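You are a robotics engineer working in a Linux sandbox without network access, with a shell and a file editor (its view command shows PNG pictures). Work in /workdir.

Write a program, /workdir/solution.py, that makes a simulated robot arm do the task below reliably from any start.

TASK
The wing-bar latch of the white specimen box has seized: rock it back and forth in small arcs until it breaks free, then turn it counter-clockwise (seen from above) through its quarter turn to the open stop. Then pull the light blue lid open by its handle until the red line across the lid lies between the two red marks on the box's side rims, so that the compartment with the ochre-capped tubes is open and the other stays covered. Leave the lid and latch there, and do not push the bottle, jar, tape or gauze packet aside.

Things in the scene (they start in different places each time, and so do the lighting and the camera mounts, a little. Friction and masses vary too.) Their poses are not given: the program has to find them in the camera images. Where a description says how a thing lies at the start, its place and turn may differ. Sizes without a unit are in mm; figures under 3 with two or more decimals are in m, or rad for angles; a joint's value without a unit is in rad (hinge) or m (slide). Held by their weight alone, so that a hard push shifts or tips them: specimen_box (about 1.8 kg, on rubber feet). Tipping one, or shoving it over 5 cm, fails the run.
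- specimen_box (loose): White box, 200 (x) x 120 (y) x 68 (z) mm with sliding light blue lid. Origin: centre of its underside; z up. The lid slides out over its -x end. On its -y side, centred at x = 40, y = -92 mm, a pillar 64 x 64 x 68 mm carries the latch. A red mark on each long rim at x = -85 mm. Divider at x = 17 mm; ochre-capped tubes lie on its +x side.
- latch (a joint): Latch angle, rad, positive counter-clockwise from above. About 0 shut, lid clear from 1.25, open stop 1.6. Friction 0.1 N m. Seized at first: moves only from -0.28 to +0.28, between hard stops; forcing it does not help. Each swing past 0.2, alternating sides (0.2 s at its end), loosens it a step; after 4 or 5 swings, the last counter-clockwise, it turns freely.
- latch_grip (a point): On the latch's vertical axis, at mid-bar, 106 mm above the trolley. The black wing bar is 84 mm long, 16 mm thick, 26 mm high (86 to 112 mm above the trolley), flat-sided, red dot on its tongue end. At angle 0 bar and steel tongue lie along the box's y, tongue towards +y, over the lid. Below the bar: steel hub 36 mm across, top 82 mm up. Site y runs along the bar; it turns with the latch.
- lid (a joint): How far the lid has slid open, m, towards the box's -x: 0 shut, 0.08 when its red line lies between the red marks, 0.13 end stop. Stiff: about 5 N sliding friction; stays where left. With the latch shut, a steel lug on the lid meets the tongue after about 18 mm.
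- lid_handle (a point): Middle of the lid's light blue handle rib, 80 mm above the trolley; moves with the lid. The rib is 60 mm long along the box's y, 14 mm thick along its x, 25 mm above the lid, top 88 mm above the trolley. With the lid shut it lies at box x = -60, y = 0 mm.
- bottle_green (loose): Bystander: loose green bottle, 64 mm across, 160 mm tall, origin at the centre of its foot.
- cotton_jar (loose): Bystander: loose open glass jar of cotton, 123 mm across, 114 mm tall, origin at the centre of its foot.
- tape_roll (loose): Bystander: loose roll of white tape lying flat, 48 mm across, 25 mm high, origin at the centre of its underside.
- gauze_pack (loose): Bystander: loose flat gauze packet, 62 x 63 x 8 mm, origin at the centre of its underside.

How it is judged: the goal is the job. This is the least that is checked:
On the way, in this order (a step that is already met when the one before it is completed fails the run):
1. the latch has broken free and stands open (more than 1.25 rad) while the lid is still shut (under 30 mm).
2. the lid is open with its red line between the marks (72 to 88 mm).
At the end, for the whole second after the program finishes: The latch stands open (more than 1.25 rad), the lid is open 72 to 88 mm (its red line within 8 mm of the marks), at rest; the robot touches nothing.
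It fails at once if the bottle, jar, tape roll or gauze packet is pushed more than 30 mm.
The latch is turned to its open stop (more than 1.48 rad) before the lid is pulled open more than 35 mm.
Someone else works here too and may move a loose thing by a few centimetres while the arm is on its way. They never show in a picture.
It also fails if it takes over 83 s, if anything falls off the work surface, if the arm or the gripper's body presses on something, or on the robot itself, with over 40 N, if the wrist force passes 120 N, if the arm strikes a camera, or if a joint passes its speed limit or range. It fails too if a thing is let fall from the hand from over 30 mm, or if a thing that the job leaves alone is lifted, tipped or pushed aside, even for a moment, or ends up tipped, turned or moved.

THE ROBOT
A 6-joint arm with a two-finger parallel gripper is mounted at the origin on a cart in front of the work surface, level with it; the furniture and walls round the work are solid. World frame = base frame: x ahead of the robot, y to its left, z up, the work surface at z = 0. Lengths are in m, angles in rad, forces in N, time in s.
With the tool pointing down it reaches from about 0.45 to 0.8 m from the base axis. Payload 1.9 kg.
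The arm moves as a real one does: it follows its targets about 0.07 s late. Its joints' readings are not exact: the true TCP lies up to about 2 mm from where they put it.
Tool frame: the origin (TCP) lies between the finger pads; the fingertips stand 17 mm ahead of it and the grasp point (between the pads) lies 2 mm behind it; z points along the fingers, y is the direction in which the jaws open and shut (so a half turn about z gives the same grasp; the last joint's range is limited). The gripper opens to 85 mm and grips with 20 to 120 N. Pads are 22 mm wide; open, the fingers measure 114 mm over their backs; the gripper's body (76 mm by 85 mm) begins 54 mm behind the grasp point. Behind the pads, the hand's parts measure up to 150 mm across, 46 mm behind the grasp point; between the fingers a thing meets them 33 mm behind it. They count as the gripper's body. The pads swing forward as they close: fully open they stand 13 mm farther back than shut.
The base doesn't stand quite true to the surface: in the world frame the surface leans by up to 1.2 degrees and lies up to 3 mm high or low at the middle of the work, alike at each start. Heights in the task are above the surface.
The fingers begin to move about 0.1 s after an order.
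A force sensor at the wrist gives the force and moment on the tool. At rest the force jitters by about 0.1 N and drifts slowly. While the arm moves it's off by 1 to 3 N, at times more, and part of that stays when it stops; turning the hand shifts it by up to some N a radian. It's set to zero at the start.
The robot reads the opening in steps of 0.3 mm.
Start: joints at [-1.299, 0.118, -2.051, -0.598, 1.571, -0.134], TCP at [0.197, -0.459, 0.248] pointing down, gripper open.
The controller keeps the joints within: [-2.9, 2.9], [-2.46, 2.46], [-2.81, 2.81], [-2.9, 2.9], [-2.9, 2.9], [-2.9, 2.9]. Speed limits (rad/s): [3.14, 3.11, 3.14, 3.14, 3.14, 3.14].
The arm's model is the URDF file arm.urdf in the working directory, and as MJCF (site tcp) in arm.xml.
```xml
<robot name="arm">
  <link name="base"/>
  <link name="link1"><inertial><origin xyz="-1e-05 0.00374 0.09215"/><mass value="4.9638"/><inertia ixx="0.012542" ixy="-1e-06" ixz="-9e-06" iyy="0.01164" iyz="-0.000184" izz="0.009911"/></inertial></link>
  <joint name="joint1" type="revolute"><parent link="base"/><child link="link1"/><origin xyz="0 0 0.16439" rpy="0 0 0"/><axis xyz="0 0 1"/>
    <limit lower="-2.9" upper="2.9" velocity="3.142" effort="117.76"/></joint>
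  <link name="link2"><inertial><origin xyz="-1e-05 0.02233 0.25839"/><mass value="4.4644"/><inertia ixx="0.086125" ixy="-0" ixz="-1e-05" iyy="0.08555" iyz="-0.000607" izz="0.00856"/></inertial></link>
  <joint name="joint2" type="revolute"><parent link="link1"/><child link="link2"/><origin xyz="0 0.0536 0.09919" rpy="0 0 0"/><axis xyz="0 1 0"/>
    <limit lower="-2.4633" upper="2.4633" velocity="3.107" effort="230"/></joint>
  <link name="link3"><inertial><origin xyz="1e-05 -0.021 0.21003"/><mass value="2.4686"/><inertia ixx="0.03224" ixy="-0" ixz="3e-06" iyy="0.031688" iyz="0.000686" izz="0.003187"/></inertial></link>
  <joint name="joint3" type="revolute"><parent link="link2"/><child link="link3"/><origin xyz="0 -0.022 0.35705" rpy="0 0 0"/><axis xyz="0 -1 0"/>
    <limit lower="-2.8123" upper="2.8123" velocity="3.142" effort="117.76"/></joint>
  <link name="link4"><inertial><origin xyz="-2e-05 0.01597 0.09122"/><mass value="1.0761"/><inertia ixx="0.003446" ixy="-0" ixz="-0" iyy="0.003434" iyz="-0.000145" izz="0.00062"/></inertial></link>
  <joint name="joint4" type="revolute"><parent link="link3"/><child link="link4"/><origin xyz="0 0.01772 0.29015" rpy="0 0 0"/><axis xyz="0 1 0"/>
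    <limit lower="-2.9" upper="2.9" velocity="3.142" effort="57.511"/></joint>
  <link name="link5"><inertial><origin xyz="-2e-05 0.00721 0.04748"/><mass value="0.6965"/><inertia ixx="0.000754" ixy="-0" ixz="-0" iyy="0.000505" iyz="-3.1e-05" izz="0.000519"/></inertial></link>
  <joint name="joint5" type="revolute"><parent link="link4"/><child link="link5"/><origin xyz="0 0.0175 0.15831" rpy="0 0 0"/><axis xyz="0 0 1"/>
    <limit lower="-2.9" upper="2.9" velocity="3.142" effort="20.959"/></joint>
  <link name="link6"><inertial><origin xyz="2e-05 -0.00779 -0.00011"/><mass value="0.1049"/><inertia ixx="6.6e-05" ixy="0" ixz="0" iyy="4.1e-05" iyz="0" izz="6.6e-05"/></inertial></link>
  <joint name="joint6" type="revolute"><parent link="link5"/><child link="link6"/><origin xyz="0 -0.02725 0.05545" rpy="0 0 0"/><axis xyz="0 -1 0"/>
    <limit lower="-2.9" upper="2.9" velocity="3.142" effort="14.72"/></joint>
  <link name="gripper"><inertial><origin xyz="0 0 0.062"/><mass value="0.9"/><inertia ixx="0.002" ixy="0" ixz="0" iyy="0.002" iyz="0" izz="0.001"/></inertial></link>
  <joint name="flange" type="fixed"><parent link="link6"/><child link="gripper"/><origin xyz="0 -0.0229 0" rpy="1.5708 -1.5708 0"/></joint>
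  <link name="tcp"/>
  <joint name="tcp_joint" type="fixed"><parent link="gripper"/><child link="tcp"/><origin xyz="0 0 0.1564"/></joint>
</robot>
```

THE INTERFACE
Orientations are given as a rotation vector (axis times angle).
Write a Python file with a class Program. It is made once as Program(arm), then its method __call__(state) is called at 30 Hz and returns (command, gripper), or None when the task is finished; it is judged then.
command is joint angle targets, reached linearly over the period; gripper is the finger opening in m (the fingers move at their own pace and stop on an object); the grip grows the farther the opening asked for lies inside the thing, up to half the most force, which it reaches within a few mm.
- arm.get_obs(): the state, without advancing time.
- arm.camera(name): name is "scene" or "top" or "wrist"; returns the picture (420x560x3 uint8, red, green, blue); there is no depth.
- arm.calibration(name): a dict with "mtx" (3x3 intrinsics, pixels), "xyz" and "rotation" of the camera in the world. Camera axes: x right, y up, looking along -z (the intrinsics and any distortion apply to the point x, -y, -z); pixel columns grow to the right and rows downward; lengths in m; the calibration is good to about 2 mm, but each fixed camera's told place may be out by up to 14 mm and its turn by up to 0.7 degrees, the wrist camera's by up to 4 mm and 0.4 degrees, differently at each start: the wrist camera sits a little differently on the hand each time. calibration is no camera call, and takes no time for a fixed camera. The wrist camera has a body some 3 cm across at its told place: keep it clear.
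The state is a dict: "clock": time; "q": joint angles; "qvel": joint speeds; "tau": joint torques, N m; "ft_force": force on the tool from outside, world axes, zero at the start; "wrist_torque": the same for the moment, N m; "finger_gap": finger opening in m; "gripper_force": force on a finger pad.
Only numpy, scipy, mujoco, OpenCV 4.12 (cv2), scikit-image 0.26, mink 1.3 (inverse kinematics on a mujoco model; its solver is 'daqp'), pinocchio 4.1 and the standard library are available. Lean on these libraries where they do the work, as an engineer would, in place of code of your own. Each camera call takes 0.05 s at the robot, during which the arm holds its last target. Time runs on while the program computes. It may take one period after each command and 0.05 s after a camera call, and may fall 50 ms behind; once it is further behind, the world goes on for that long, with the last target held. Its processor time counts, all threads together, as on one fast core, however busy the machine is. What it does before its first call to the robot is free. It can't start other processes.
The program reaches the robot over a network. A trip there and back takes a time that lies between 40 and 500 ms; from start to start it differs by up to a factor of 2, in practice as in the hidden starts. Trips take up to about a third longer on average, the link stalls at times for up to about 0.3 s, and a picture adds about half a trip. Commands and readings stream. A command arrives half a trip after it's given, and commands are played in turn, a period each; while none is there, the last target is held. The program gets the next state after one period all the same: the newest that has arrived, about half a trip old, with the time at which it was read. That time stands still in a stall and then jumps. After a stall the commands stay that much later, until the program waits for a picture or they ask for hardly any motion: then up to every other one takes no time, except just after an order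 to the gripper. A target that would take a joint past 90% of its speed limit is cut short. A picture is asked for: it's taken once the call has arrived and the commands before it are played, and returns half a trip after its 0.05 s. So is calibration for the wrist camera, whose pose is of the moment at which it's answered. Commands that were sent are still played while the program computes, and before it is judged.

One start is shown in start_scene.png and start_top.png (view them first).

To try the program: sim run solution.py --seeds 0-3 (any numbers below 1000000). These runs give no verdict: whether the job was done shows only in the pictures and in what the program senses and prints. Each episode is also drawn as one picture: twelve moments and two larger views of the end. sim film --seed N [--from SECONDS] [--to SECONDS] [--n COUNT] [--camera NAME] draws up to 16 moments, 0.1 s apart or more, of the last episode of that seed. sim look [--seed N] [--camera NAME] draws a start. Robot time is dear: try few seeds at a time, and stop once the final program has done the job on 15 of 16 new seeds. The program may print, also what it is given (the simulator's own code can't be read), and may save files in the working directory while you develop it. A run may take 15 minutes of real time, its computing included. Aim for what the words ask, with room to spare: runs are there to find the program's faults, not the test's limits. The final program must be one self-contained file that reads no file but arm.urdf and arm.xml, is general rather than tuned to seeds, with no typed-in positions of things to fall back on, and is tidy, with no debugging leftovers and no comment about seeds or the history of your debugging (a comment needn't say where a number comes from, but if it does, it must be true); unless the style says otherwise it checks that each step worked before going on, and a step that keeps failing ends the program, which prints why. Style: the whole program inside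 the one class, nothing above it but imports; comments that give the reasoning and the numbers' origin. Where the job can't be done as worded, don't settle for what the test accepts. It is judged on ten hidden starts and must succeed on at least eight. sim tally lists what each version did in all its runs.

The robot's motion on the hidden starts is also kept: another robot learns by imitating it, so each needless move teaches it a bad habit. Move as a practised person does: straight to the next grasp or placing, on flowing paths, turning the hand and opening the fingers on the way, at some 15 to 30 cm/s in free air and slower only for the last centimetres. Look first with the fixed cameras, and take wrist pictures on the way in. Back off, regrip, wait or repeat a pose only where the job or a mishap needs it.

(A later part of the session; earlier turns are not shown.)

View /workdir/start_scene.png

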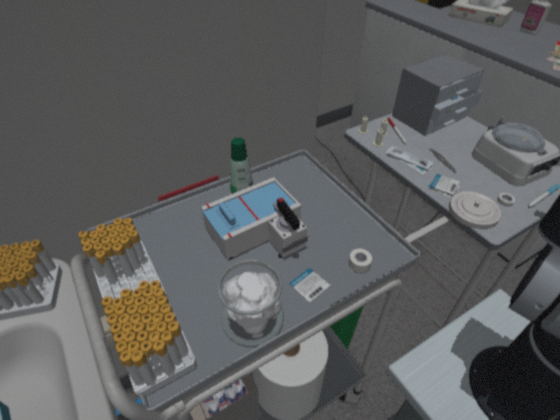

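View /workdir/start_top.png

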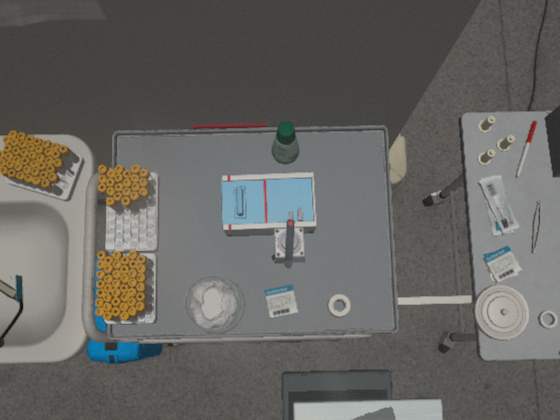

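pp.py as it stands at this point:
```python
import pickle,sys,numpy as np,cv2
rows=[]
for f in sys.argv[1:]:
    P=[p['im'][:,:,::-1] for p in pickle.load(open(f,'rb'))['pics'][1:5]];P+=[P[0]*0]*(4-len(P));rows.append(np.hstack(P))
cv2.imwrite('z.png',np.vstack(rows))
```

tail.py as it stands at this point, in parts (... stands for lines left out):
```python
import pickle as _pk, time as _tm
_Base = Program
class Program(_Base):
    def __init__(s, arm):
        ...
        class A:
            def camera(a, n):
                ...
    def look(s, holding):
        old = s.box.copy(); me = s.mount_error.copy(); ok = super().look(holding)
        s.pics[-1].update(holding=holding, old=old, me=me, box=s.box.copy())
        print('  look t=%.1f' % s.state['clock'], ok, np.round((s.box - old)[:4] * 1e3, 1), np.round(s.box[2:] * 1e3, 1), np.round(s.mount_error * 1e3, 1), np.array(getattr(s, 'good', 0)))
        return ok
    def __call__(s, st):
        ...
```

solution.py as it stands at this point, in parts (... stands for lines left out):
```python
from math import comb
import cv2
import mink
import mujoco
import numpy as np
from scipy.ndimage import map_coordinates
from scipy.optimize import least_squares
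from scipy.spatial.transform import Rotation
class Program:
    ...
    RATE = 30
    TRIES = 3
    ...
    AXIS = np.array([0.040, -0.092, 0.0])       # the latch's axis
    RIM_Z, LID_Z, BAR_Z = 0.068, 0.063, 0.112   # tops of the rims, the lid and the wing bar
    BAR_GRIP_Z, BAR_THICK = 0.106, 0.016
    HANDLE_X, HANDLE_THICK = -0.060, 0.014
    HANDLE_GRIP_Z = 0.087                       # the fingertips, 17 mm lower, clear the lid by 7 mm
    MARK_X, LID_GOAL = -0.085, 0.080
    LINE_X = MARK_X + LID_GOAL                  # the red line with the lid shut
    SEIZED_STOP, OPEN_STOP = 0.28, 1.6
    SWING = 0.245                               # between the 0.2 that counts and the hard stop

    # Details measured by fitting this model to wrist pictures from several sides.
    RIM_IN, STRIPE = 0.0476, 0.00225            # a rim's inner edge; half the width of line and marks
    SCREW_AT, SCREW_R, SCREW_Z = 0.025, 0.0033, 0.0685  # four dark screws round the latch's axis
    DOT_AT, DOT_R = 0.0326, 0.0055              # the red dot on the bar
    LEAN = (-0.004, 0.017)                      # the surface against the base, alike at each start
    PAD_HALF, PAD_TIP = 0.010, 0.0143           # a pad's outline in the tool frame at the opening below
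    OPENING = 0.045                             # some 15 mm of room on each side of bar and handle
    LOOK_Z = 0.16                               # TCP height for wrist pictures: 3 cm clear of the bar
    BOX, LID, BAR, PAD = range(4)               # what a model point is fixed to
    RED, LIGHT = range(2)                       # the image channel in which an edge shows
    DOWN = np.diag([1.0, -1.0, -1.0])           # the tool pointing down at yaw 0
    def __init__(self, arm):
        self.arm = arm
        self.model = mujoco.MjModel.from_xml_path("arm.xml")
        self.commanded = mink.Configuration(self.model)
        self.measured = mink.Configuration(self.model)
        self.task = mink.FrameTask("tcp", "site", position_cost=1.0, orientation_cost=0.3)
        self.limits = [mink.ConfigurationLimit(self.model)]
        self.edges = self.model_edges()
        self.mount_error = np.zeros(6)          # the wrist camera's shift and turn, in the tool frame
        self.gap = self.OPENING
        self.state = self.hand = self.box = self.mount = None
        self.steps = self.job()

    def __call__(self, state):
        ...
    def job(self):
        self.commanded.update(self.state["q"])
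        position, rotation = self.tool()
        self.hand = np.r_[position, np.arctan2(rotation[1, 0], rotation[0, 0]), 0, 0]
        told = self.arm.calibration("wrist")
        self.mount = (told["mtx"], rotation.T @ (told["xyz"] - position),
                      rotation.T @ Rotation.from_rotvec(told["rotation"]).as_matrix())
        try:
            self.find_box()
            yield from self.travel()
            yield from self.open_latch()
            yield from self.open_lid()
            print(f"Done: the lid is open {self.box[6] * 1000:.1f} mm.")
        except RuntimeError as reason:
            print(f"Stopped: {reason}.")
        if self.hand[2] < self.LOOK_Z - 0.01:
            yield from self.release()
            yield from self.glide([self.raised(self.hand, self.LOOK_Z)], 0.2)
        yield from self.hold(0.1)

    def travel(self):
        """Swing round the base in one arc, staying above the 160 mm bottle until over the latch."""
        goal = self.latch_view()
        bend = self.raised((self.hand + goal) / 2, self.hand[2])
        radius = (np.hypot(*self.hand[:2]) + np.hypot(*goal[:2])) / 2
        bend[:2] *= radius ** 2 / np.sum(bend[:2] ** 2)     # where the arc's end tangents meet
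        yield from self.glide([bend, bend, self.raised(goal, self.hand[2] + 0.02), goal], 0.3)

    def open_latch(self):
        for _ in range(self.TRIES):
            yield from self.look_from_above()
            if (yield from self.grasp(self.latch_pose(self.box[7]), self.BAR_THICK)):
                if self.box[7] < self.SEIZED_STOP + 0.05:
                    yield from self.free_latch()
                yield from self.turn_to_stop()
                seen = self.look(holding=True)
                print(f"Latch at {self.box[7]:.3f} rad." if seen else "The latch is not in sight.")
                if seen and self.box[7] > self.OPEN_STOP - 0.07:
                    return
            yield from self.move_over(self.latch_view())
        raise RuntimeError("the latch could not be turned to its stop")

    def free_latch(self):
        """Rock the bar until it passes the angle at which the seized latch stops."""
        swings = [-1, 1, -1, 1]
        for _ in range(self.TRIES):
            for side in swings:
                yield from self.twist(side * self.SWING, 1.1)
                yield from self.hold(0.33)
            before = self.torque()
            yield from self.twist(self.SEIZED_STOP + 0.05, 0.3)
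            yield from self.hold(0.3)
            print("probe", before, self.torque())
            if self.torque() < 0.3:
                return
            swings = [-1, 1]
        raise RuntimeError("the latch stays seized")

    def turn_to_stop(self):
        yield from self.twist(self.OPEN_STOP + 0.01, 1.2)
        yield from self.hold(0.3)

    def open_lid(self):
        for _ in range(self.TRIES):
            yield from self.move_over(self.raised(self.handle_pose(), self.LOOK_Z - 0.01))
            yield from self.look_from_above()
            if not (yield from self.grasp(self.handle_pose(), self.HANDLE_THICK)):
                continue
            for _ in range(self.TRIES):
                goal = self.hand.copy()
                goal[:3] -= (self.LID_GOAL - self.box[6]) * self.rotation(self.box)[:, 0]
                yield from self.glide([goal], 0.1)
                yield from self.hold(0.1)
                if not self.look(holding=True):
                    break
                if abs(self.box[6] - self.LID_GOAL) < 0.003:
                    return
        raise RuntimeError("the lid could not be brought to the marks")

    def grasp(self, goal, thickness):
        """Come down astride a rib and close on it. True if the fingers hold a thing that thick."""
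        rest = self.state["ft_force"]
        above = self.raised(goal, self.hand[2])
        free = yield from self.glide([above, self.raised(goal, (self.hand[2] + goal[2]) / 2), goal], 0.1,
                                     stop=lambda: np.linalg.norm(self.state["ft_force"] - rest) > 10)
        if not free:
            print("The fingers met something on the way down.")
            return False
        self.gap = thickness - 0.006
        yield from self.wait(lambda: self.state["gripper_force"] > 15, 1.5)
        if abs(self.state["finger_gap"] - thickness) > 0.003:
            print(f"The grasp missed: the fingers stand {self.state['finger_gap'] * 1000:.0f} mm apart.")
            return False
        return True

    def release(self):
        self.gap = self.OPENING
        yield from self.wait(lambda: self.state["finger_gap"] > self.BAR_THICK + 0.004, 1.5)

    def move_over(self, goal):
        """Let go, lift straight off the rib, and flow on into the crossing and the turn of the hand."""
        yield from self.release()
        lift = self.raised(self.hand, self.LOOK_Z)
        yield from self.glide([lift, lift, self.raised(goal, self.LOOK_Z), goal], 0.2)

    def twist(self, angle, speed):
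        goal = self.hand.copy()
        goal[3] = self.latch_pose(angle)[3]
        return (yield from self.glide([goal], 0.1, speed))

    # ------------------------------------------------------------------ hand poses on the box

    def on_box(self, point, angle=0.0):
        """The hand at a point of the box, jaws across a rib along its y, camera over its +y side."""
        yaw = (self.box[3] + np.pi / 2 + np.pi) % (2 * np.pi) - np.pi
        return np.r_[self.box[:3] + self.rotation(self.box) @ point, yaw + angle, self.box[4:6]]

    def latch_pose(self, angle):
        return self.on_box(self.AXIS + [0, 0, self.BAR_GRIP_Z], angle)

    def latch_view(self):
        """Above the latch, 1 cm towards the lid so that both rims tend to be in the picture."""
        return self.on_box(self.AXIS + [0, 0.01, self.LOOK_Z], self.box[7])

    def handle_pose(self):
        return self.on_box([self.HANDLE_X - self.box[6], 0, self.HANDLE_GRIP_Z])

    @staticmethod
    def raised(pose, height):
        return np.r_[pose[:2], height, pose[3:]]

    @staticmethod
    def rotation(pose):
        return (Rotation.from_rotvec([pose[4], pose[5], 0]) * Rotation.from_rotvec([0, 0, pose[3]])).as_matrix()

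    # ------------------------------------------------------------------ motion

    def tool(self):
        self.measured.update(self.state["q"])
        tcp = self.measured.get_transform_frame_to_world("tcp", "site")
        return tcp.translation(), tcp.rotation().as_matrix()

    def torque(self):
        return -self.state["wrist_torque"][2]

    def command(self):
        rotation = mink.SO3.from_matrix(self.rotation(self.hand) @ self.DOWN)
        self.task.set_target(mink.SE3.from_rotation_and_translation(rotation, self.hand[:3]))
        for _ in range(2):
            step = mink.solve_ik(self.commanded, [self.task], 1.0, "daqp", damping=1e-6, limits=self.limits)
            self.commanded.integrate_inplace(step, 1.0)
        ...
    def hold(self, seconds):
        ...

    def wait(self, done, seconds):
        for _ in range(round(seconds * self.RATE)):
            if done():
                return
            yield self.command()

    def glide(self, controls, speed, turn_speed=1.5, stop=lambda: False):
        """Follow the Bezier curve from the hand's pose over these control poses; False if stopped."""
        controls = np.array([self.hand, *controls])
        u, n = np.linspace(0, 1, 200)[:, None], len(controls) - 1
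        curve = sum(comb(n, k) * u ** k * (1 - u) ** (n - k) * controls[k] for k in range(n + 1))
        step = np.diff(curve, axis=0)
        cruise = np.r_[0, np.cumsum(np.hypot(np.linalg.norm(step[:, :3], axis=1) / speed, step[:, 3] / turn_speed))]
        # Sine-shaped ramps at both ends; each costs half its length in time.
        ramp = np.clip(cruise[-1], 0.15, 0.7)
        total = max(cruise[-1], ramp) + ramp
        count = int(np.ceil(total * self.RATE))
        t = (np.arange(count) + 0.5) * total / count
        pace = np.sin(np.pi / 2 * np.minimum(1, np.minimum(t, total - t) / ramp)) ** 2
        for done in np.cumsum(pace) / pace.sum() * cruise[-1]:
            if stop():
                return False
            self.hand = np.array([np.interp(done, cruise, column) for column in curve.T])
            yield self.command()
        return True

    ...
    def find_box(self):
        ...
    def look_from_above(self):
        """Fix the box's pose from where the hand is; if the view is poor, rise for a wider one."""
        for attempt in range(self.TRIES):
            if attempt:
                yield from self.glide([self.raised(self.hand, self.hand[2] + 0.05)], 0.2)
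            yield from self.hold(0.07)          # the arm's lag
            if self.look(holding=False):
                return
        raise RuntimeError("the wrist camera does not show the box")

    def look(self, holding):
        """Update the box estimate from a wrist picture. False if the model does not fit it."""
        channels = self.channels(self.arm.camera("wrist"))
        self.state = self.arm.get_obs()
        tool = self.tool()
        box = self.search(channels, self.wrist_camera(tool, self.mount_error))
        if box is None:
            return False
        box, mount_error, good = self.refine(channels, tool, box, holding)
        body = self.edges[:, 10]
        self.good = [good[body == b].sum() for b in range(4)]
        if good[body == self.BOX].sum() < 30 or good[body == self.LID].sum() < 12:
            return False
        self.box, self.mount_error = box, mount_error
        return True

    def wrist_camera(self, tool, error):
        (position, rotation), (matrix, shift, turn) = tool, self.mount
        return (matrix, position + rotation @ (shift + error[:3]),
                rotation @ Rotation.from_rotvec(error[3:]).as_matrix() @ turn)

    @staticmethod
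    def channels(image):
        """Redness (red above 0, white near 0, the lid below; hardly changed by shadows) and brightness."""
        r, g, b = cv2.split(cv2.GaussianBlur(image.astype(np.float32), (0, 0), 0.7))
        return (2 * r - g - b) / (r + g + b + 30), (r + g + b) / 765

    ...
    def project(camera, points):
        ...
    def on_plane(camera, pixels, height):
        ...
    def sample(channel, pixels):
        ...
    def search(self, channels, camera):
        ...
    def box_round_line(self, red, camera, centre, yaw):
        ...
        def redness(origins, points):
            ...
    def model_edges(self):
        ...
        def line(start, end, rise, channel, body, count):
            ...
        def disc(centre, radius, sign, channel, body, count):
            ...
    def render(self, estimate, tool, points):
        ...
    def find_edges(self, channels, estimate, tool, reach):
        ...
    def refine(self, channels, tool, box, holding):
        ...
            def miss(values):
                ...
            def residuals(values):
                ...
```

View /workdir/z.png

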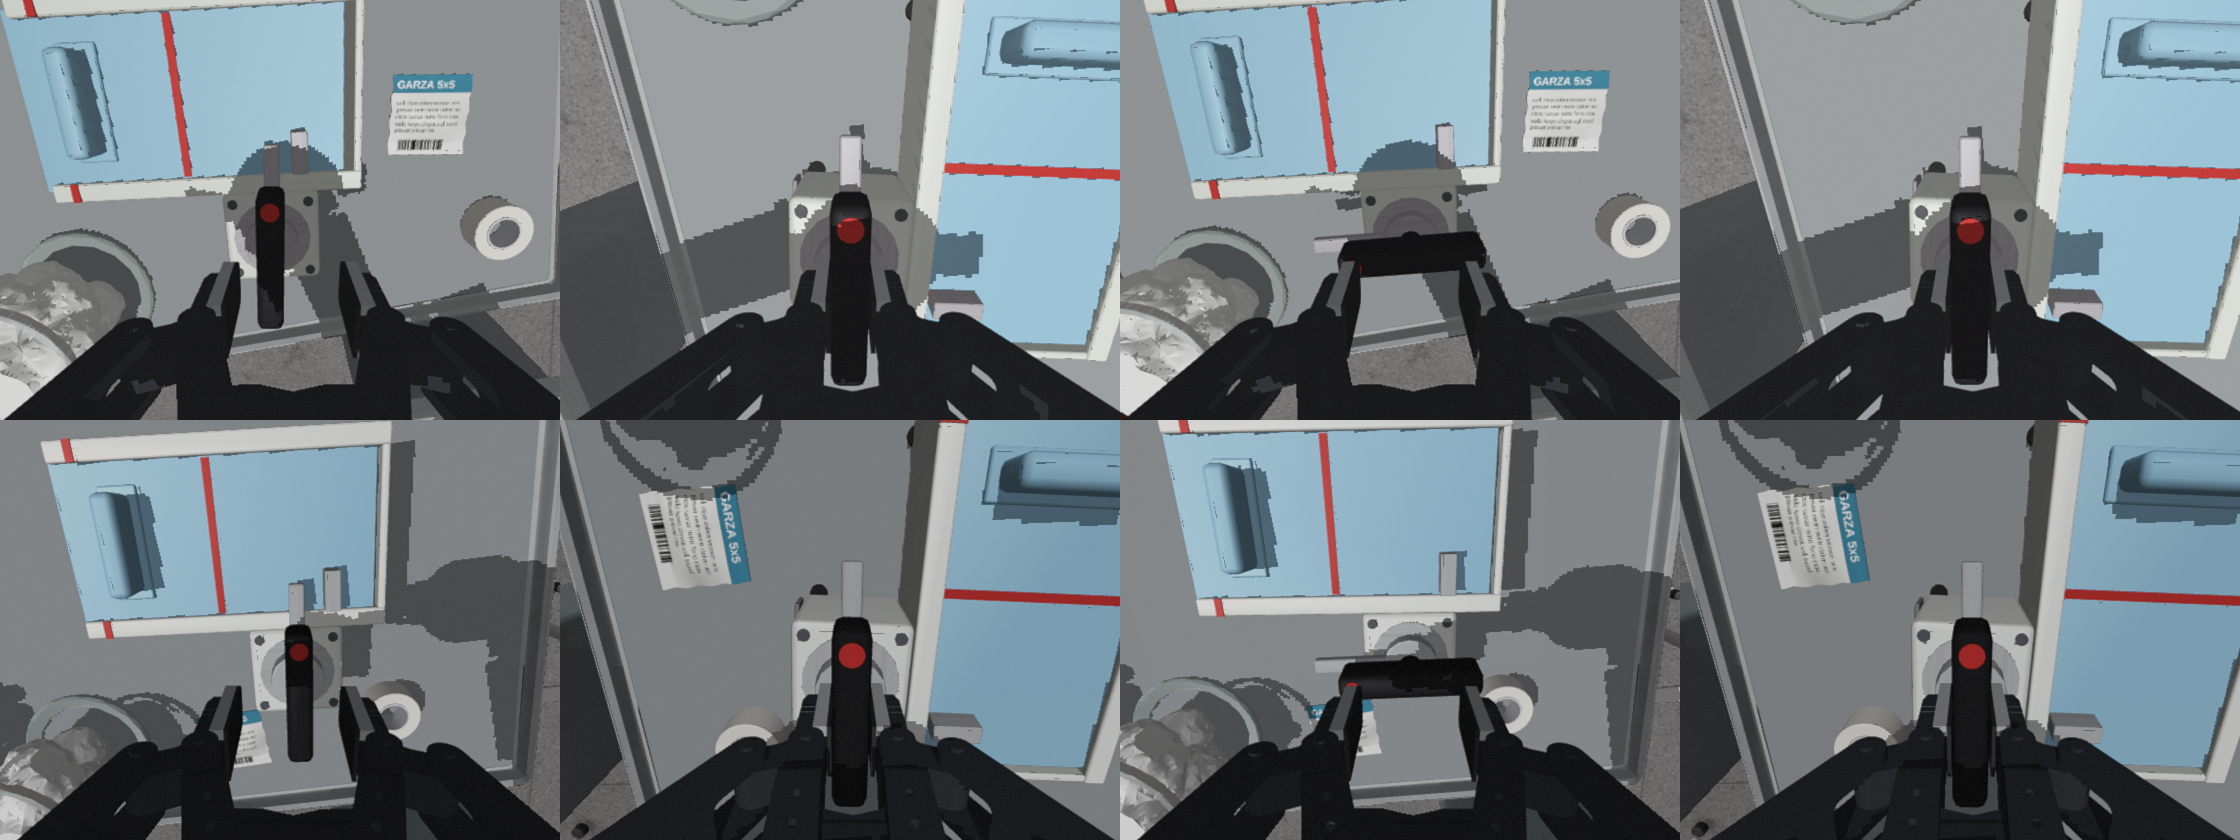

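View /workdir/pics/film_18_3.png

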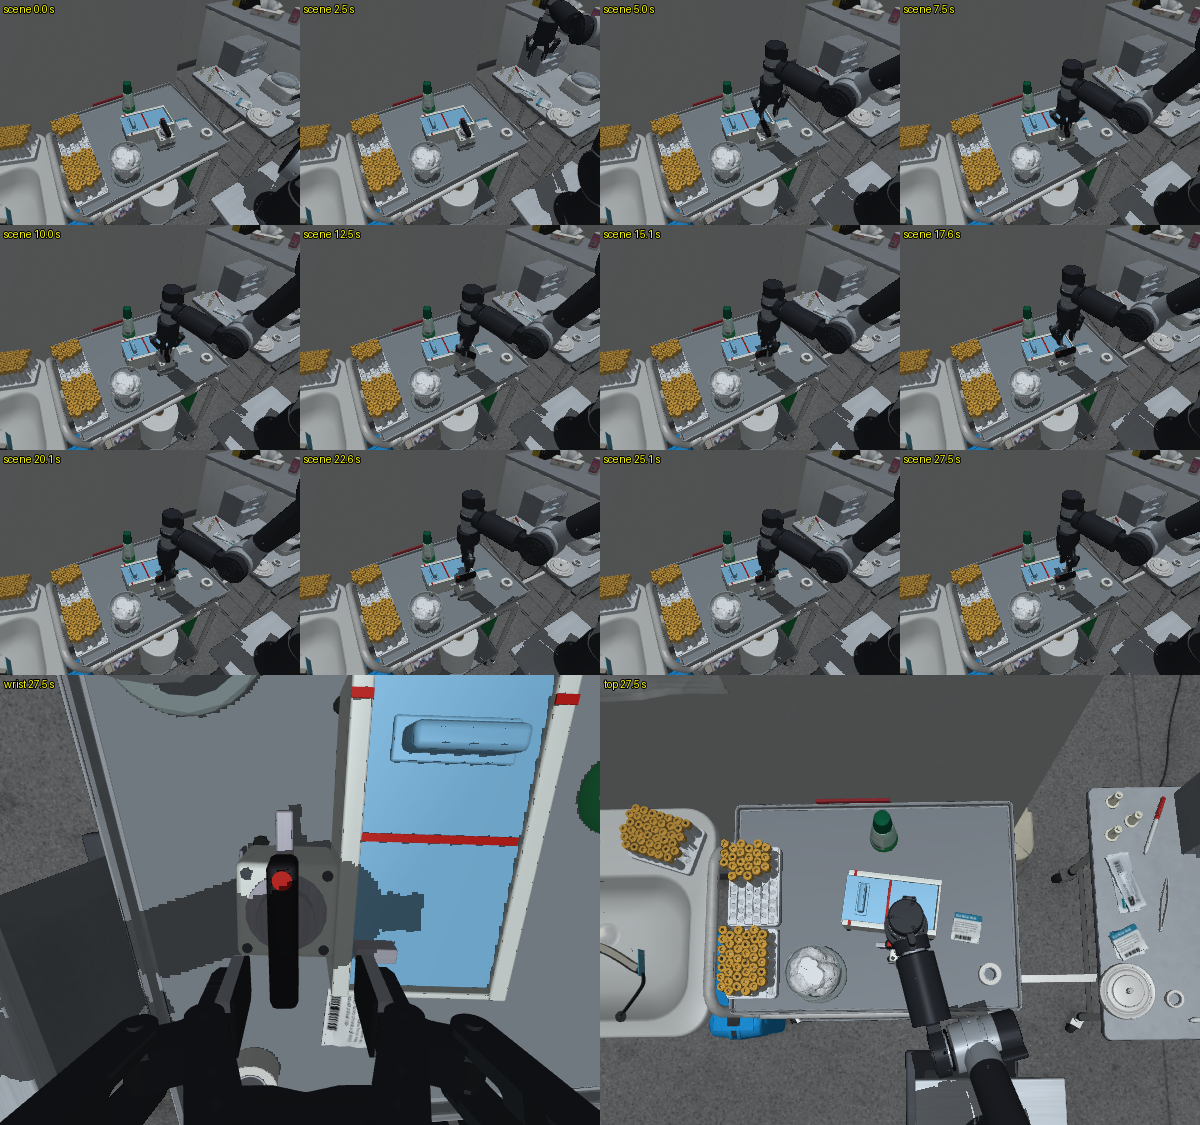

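```bash
cd /workdir; python3 - <<'E'
import re
s=open('solution.py').read()
a=s.index("    def open_latch(self):");b=s.index("    # ------------------------------------------------------------------ hand poses")
s=s[:a]+'''    def open_latch(self):
        for attempt in range(self.TRIES):
            if attempt:
                yield from self.move_over(self.latch_view())
            yield from self.look_from_above()
            if (yield from self.grasp(self.latch_pose(self.box[7]), self.BAR_THICK)):
                break
        else:
            raise RuntimeError("the wing bar could not be grasped")
        # Begun clockwise, the fourth swing is a counter-clockwise one and leads into the quarter turn.
        sides = [-1, 1, -1, 1]
        for _ in range(self.TRIES):
            for side in sides:
                yield from self.glide([self.twisted(side * self.SWING)], turn_speed=1.4)
                # Well over the 0.2 s asked for, as the link may drop every other still command.
                yield from self.hold(0.33)
            if (yield from self.turn_to_stop()):
                print(f"The latch is at its stop: {self.felt_angle():.2f} rad.")
                return
            print(f"The latch still sticks, at {self.felt_angle():.2f} rad.")
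            self.box[7] = self.felt_angle()
            self.look(holding=True)             # the push may have turned the box a little
            sides = [-1, 1]
        raise RuntimeError("the latch stays seized")

    def turn_to_stop(self):
        """Ease past the seized latch's stop, then speed up to the open stop. False if it sticks."""
        angle, speed, acceleration = self.SWING, 0.0, 3.0
        end = self.OPEN_STOP + 0.012            # a little over, so that the bar does reach the stop
        for _ in range(6 * self.RATE):
            felt = self.felt_angle()
            # The free latch takes 0.1 N m; against a stop the torque passes 0.4 N m within 0.02 rad.
            resists = self.state["wrist_torque"][2] < -0.35
            if felt > self.OPEN_STOP - 0.05 and angle == end:
                return self.holds(self.BAR_THICK)
            if resists:
                return False
            # Readings come late: stay slow, and near, until they show the bar past the seized stop.
            goal, pace = (end, 1.4) if felt > self.SEIZED_STOP + 0.025 else (self.SEIZED_STOP + 0.09, 0.25)
            speed = min(pace, speed + acceleration / self.RATE, np.sqrt(acceleration * max(goal - angle, 0)))
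            angle = min(angle + speed / self.RATE, end)
            self.hand = self.twisted(angle)
            yield self.command()
        return False

    def open_lid(self):
        for _ in range(self.TRIES):
            yield from self.move_over(self.raised(self.handle_pose(), self.LOOK_Z - 0.01))
            yield from self.look_from_above()
            if not (yield from self.grasp(self.handle_pose(), self.HANDLE_THICK)):
                continue
            for _ in range(self.TRIES):
                yield from self.pull()
                yield from self.hold(self.LAG)
                if not self.look(holding=True):
                    break
                if abs(self.box[6] - self.LID_GOAL) < 0.003:
                    return
        raise RuntimeError("the lid could not be brought to the marks")

    def pull(self):
        """Slide the held lid along the box by what is missing to the marks."""
        outwards = -self.rotation(self.box)[:, 0]
        goal = self.hand.copy()
        goal[:3] += (self.LID_GOAL - self.box[6]) * outwards
        for command in self.glide([goal], 0.1):
            if abs(self.state["ft_force"] @ outwards) > 25:     # sliding takes about 5 N
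                raise RuntimeError("the lid is jammed")
            yield command
        self.box[6] = self.LID_GOAL

    def grasp(self, goal, thickness):
        """Line up, come down astride a rib and close on it. True if the fingers hold a thing that thick."""
        rest = self.state["ft_force"]
        above, halfway = self.raised(goal, self.hand[2]), self.raised(goal, (self.hand[2] + goal[2]) / 2)
        for command in self.glide([above, halfway, goal], 0.1):
            if self.gap == self.OPENING and np.linalg.norm(self.state["ft_force"] - rest) > 10:
                print("The fingers met something on the way down.")
                return False
            if self.hand[2] - goal[2] < 0.002:  # the pads need 0.3 s to arrive; the hand is at rest by then
                self.gap = thickness - 0.006
            yield command
        yield from self.wait(lambda: self.state["gripper_force"] > 30, 1.5)
        if not self.holds(thickness):
            print(f"The grasp missed: the fingers stand {self.state['finger_gap'] * 1000:.0f} mm apart.")
        return self.holds(thickness)

    def holds(self, thickness):
        """Under a full grip the opening reads about 1 mm less than the rib is thick."""
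        return self.state["gripper_force"] > 30 and abs(self.state["finger_gap"] - (thickness - 0.001)) < 0.003

    def release(self):
        self.gap = self.OPENING
        yield from self.wait(lambda: self.state["gripper_force"] < 5, 1.5)

    def move_over(self, goal):
        """Let go, lift straight off the rib, and flow on into the crossing and the turn of the hand."""
        yield from self.release()
        lift = self.raised(self.hand, self.LOOK_Z)
        yield from self.glide([lift, lift, self.raised(goal, self.LOOK_Z), goal], 0.25)

'''+s[b:]
s=s.replace('''    def latch_view(self):''','''    def twisted(self, angle):
        """The hand where it is, turned to this latch angle."""
        return np.r_[self.hand[:3], self.latch_pose(angle)[3], self.hand[4:]]

    def felt_angle(self):
        """The held latch's angle, from the joints' readings."""
        finger_x = self.rotation(self.box).T @ self.tool(self.state["q"])[1][:, 0]
        return np.arctan2(-finger_x[0], finger_x[1])

    def latch_view(self):''')
s=s.replace('''    def tool(self):
        self.measured.update(self.state["q"])
        tcp = self.measured.get''','''    def tool(self, joints):
        self.kinematics.update(joints)
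        tcp = self.kinematics.get''').replace("self.measured =","self.kinematics =")
s=s.replace("position, rotation = self.tool()",'position, rotation = self.tool(self.state["q"])')
s=s.replace('''    def torque(self):
        return -self.state["wrist_torque"][2]

''','')
s=s.replace('''speed, turn_speed=1.5, stop=lambda: False):
        """Follow the Bezier curve from the hand's pose over these control poses; False if stopped."""''','''speed=0.2, turn_speed=1.9):
        """Follow the Bezier curve from the hand's pose over these control poses, at no more than these speeds."""''')
s=s.replace('''            if stop():
                return False
''','').replace('''            yield self.command()
        return True

    # ------------------------------------------------------------------ looking''','''            yield self.command()

    # ------------------------------------------------------------------ looking''')
s=s.replace("yield from self.hold(0.07)          # the arm's lag","yield from self.hold(self.LAG)")
s=s.replace("    TRIES = 3\n","    LAG = 0.07                                  # how late the arm follows its targets\n    TRIES = 3\n")
s=s.replace("SWING = 0.245 ","SWING = 0.24  ")
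a=s.index("    def look(self, holding):");b=s.index("    def wrist_camera(")
s=s[:a]+'''    def look(self, holding):
        """Update the box estimate from a wrist picture. False if the model does not fit it.

        While the hand holds the box it sees too little for a search, but the estimate is close.
        """
        channels = self.channels(self.arm.camera("wrist"))
        tool = self.tool(self.commanded.q)      # the arm is at rest on its target; a reading may be stale
        box = self.box if holding else self.search(channels, self.wrist_camera(tool, self.mount_error))
        if box is None:
            return False
        box, mount_error, agree = self.refine(channels, tool, box, holding)
        body, faces_x = self.edges[:, 10], np.abs(self.edges[:, 3]) > 0.5
        on_box = agree[body == self.BOX].sum()
        along_box = agree[(body == self.BOX) & faces_x].sum()   # marks and screws: rims alone leave x open
        if on_box < 25 or along_box < 6 or agree[body == self.LID].sum() < 12:
            return False
        if agree[body == self.BAR].sum() < 8:   # a finger hides the dot
            box[7] = self.box[7]
        self.box, self.mount_error = box, mount_error
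        return True

'''+s[b:]
open('solution.py','w').write(s)
t=open('tail.py').read().replace("s.tool()","s.tool(st['q'])")
t=t.replace("    def look(s","""    def refine(s, *a):
        r = super().refine(*a); b = s.edges[:, 10]
        s.good = [r[2][b == k].sum() for k in range(4)] + [r[2][(b == 0) & (abs(s.edges[:, 3]) > .5)].sum()]
        return r
    def look(s""").replace("np.array(getattr(s, 'good', 0)))","np.array(getattr(s, 'good', 0)), np.round(1e3*(s.tool(s.pics[-1]['st']['q'])[0]-s.hand[:3]),1))")
open('tail.py','w').write(t)
E
cat solution.py tail.py > dev.py; sim run dev.py --seeds 6-9; python3 plot.py $(ls -t d/r*.pkl | head -4); cp z.png z2.png; python3 pp.py $(ls -t d/r*.pkl | head -4)
```

View /workdir/z2.png

View /workdir/z.png

```text
seed 6: ran (20.33 s)
  peaks (forces smoothed over 0.04 s; joint_speed as a share of its limit): {'wrist_N': 17.04, 'joint_speed': 0.52}
  printed:
      look t=4.0 True [ 1.3  4.2  0.5 -5.5] [    0.5 -1804.9     2.5    16.6     5.1   124.3] [ 0.2 -2.8  3.  -9.4  1.2 -2. ] [86 40 16 60 33] [ 0.9 -0.6  0.5]
    The latch is at its stop: 1.56 rad.
      look t=14.0 True [ 1.3  0.9 -1.3 -8. ] [   -0.9 -1812.9    -4.5    17.      3.5   124.3] [ 0.4 -1.4  3.1 -2.1 -0.1  3.5] [88 38  3 60 31] [-0.6 -0.5  0.2]
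      look t=17.4 True [-1.2 -2.  -1.   1.1] [   -1.9 -1811.8    -4.6    15.3    81.    124.3] [ 0.4 -1.4  3.1 -2.1 -0.1  3.5] [27 32  0  0 12] [-0.6 -0.4  0.5]
    Done: the lid is open 81.0 mm.
    d/r214225455.pkl
seed 7: ran (22.71 s)
  peaks (forces smoothed over 0.04 s; joint_speed as a share of its limit): {'wrist_N': 23.03, 'joint_speed': 0.51}
  printed:
      look t=4.0 True [-2.3 -2.2 -0.6 -7.9] [   -0.6 -1970.9     0.3    16.1     6.8   -44. ] [-0.  -0.   0.9 -7.7  3.8  1.1] [120  40  16  54  48] [0.1 0.7 0.6]
    The latch still sticks, at 0.29 rad.
      look t=9.9 True [-0.2  2.3  0.  22.6] [   -0.6 -1948.2     1.4    15.4     4.1   304.8] [-0.  -0.   0.9 -7.7  3.8  1.1] [69 28 16  0 29] [0.2 0.3 0.5]
    The latch is at its stop: 1.56 rad.
      look t=16.6 True [  0.1   1.   -0.9 -16.7] [   -1.4 -1964.9    -3.8    17.      3.3   304.8] [ 0.3  1.3  1.1 -1.1  1.2  5.5] [83 38  4 57 31] [-0.4 -1.4 -0.1]
      look t=19.9 True [-1.2 -3.7 -1.1  3.4] [   -2.6 -1961.5    -5.2    17.1    82.5   304.8] [ 0.3  1.3  1.1 -1.1  1.2  5.5] [35 31  0  0 18] [-0.4 -0.2  0.5]
    Done: the lid is open 82.5 mm.
    d/r214230756.pkl
seed 8: ran (20.77 s, 0.12 s of it while the program computed)
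  peaks (forces smoothed over 0.04 s; joint_speed as a share of its limit): {'wrist_N': 16.23, 'joint_speed': 0.53}
  printed:
      look t=4.1 True [-0.4  9.5 -0.8 -1.6] [   -0.8 -1681.7     0.2    15.7     4.     -7.5] [ 1.3  0.3  1.3 -5.  -1.2 -2.9] [110  40  16  60  39] [ 0.7 -0.8  0.5]
    The latch is at its stop: 1.55 rad.
      look t=14.3 True [  0.8   0.8  -0.9 -10.1] [   -1.7 -1691.8    -4.7    16.8     3.6  1645.1] [ 1.2  1.4  1.3  1.9 -0.2 -0.5] [90 38  9 60 33] [-0.3 -0.5  0.4]
      look t=17.9 True [-1.1 -1.5 -1.6 -1. ] [   -3.4 -1692.8    -5.1    15.5    80.3  1645.1] [ 1.2  1.4  1.3  1.9 -0.2 -0.5] [28 33  0  0 12] [-0.4 -0.5  0.5]
    Done: the lid is open 80.3 mm.
    d/r214227326.pkl
seed 9: ran (20.72 s)
  peaks (forces smoothed over 0.04 s; joint_speed as a share of its limit): {'wrist_N': 50.02, 'joint_speed': 0.57}
  printed:
      look t=3.8 True [-11.6  -3.8  -0.4  -2.5] [   -0.4 -1165.     -0.6    17.      7.2    52.1] [ 0.9 -2.1  1.2 -2.1 -4.3 -0.8] [105  40  16  60  33] [0.3 0.7 0.6]
    The latch is at its stop: 1.55 rad.
      look t=14.1 True [ 0.2  3.8 -1.5  1.5] [   -1.9 -1163.5    -5.7    15.2     3.     52.1] [ 0.8 -1.2  0.8  2.6 -2.5  2.3] [87 38  1 56 32] [-0.2 -1.2  0.1]
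      look t=17.7 True [-1.1 -3.2 -1.8 -1.1] [   -3.7 -1164.6    -5.2    13.9    80.7    52.1] [ 0.8 -1.2  0.8  2.6 -2.5  2.3] [27 31  0  0 12] [ 1.1 -1.9  0.1]
    Done: the lid is open 80.7 mm.
    d/r214228961.pkl
seed 6 drawn, picture: /workdir/pics/film_22_6.png
seed 7 drawn, picture: /workdir/pics/film_22_7.png
seed 8 drawn, picture: /workdir/pics/film_22_8.png
seed 9 drawn, picture: /workdir/pics/film_22_9.png
4 run
```

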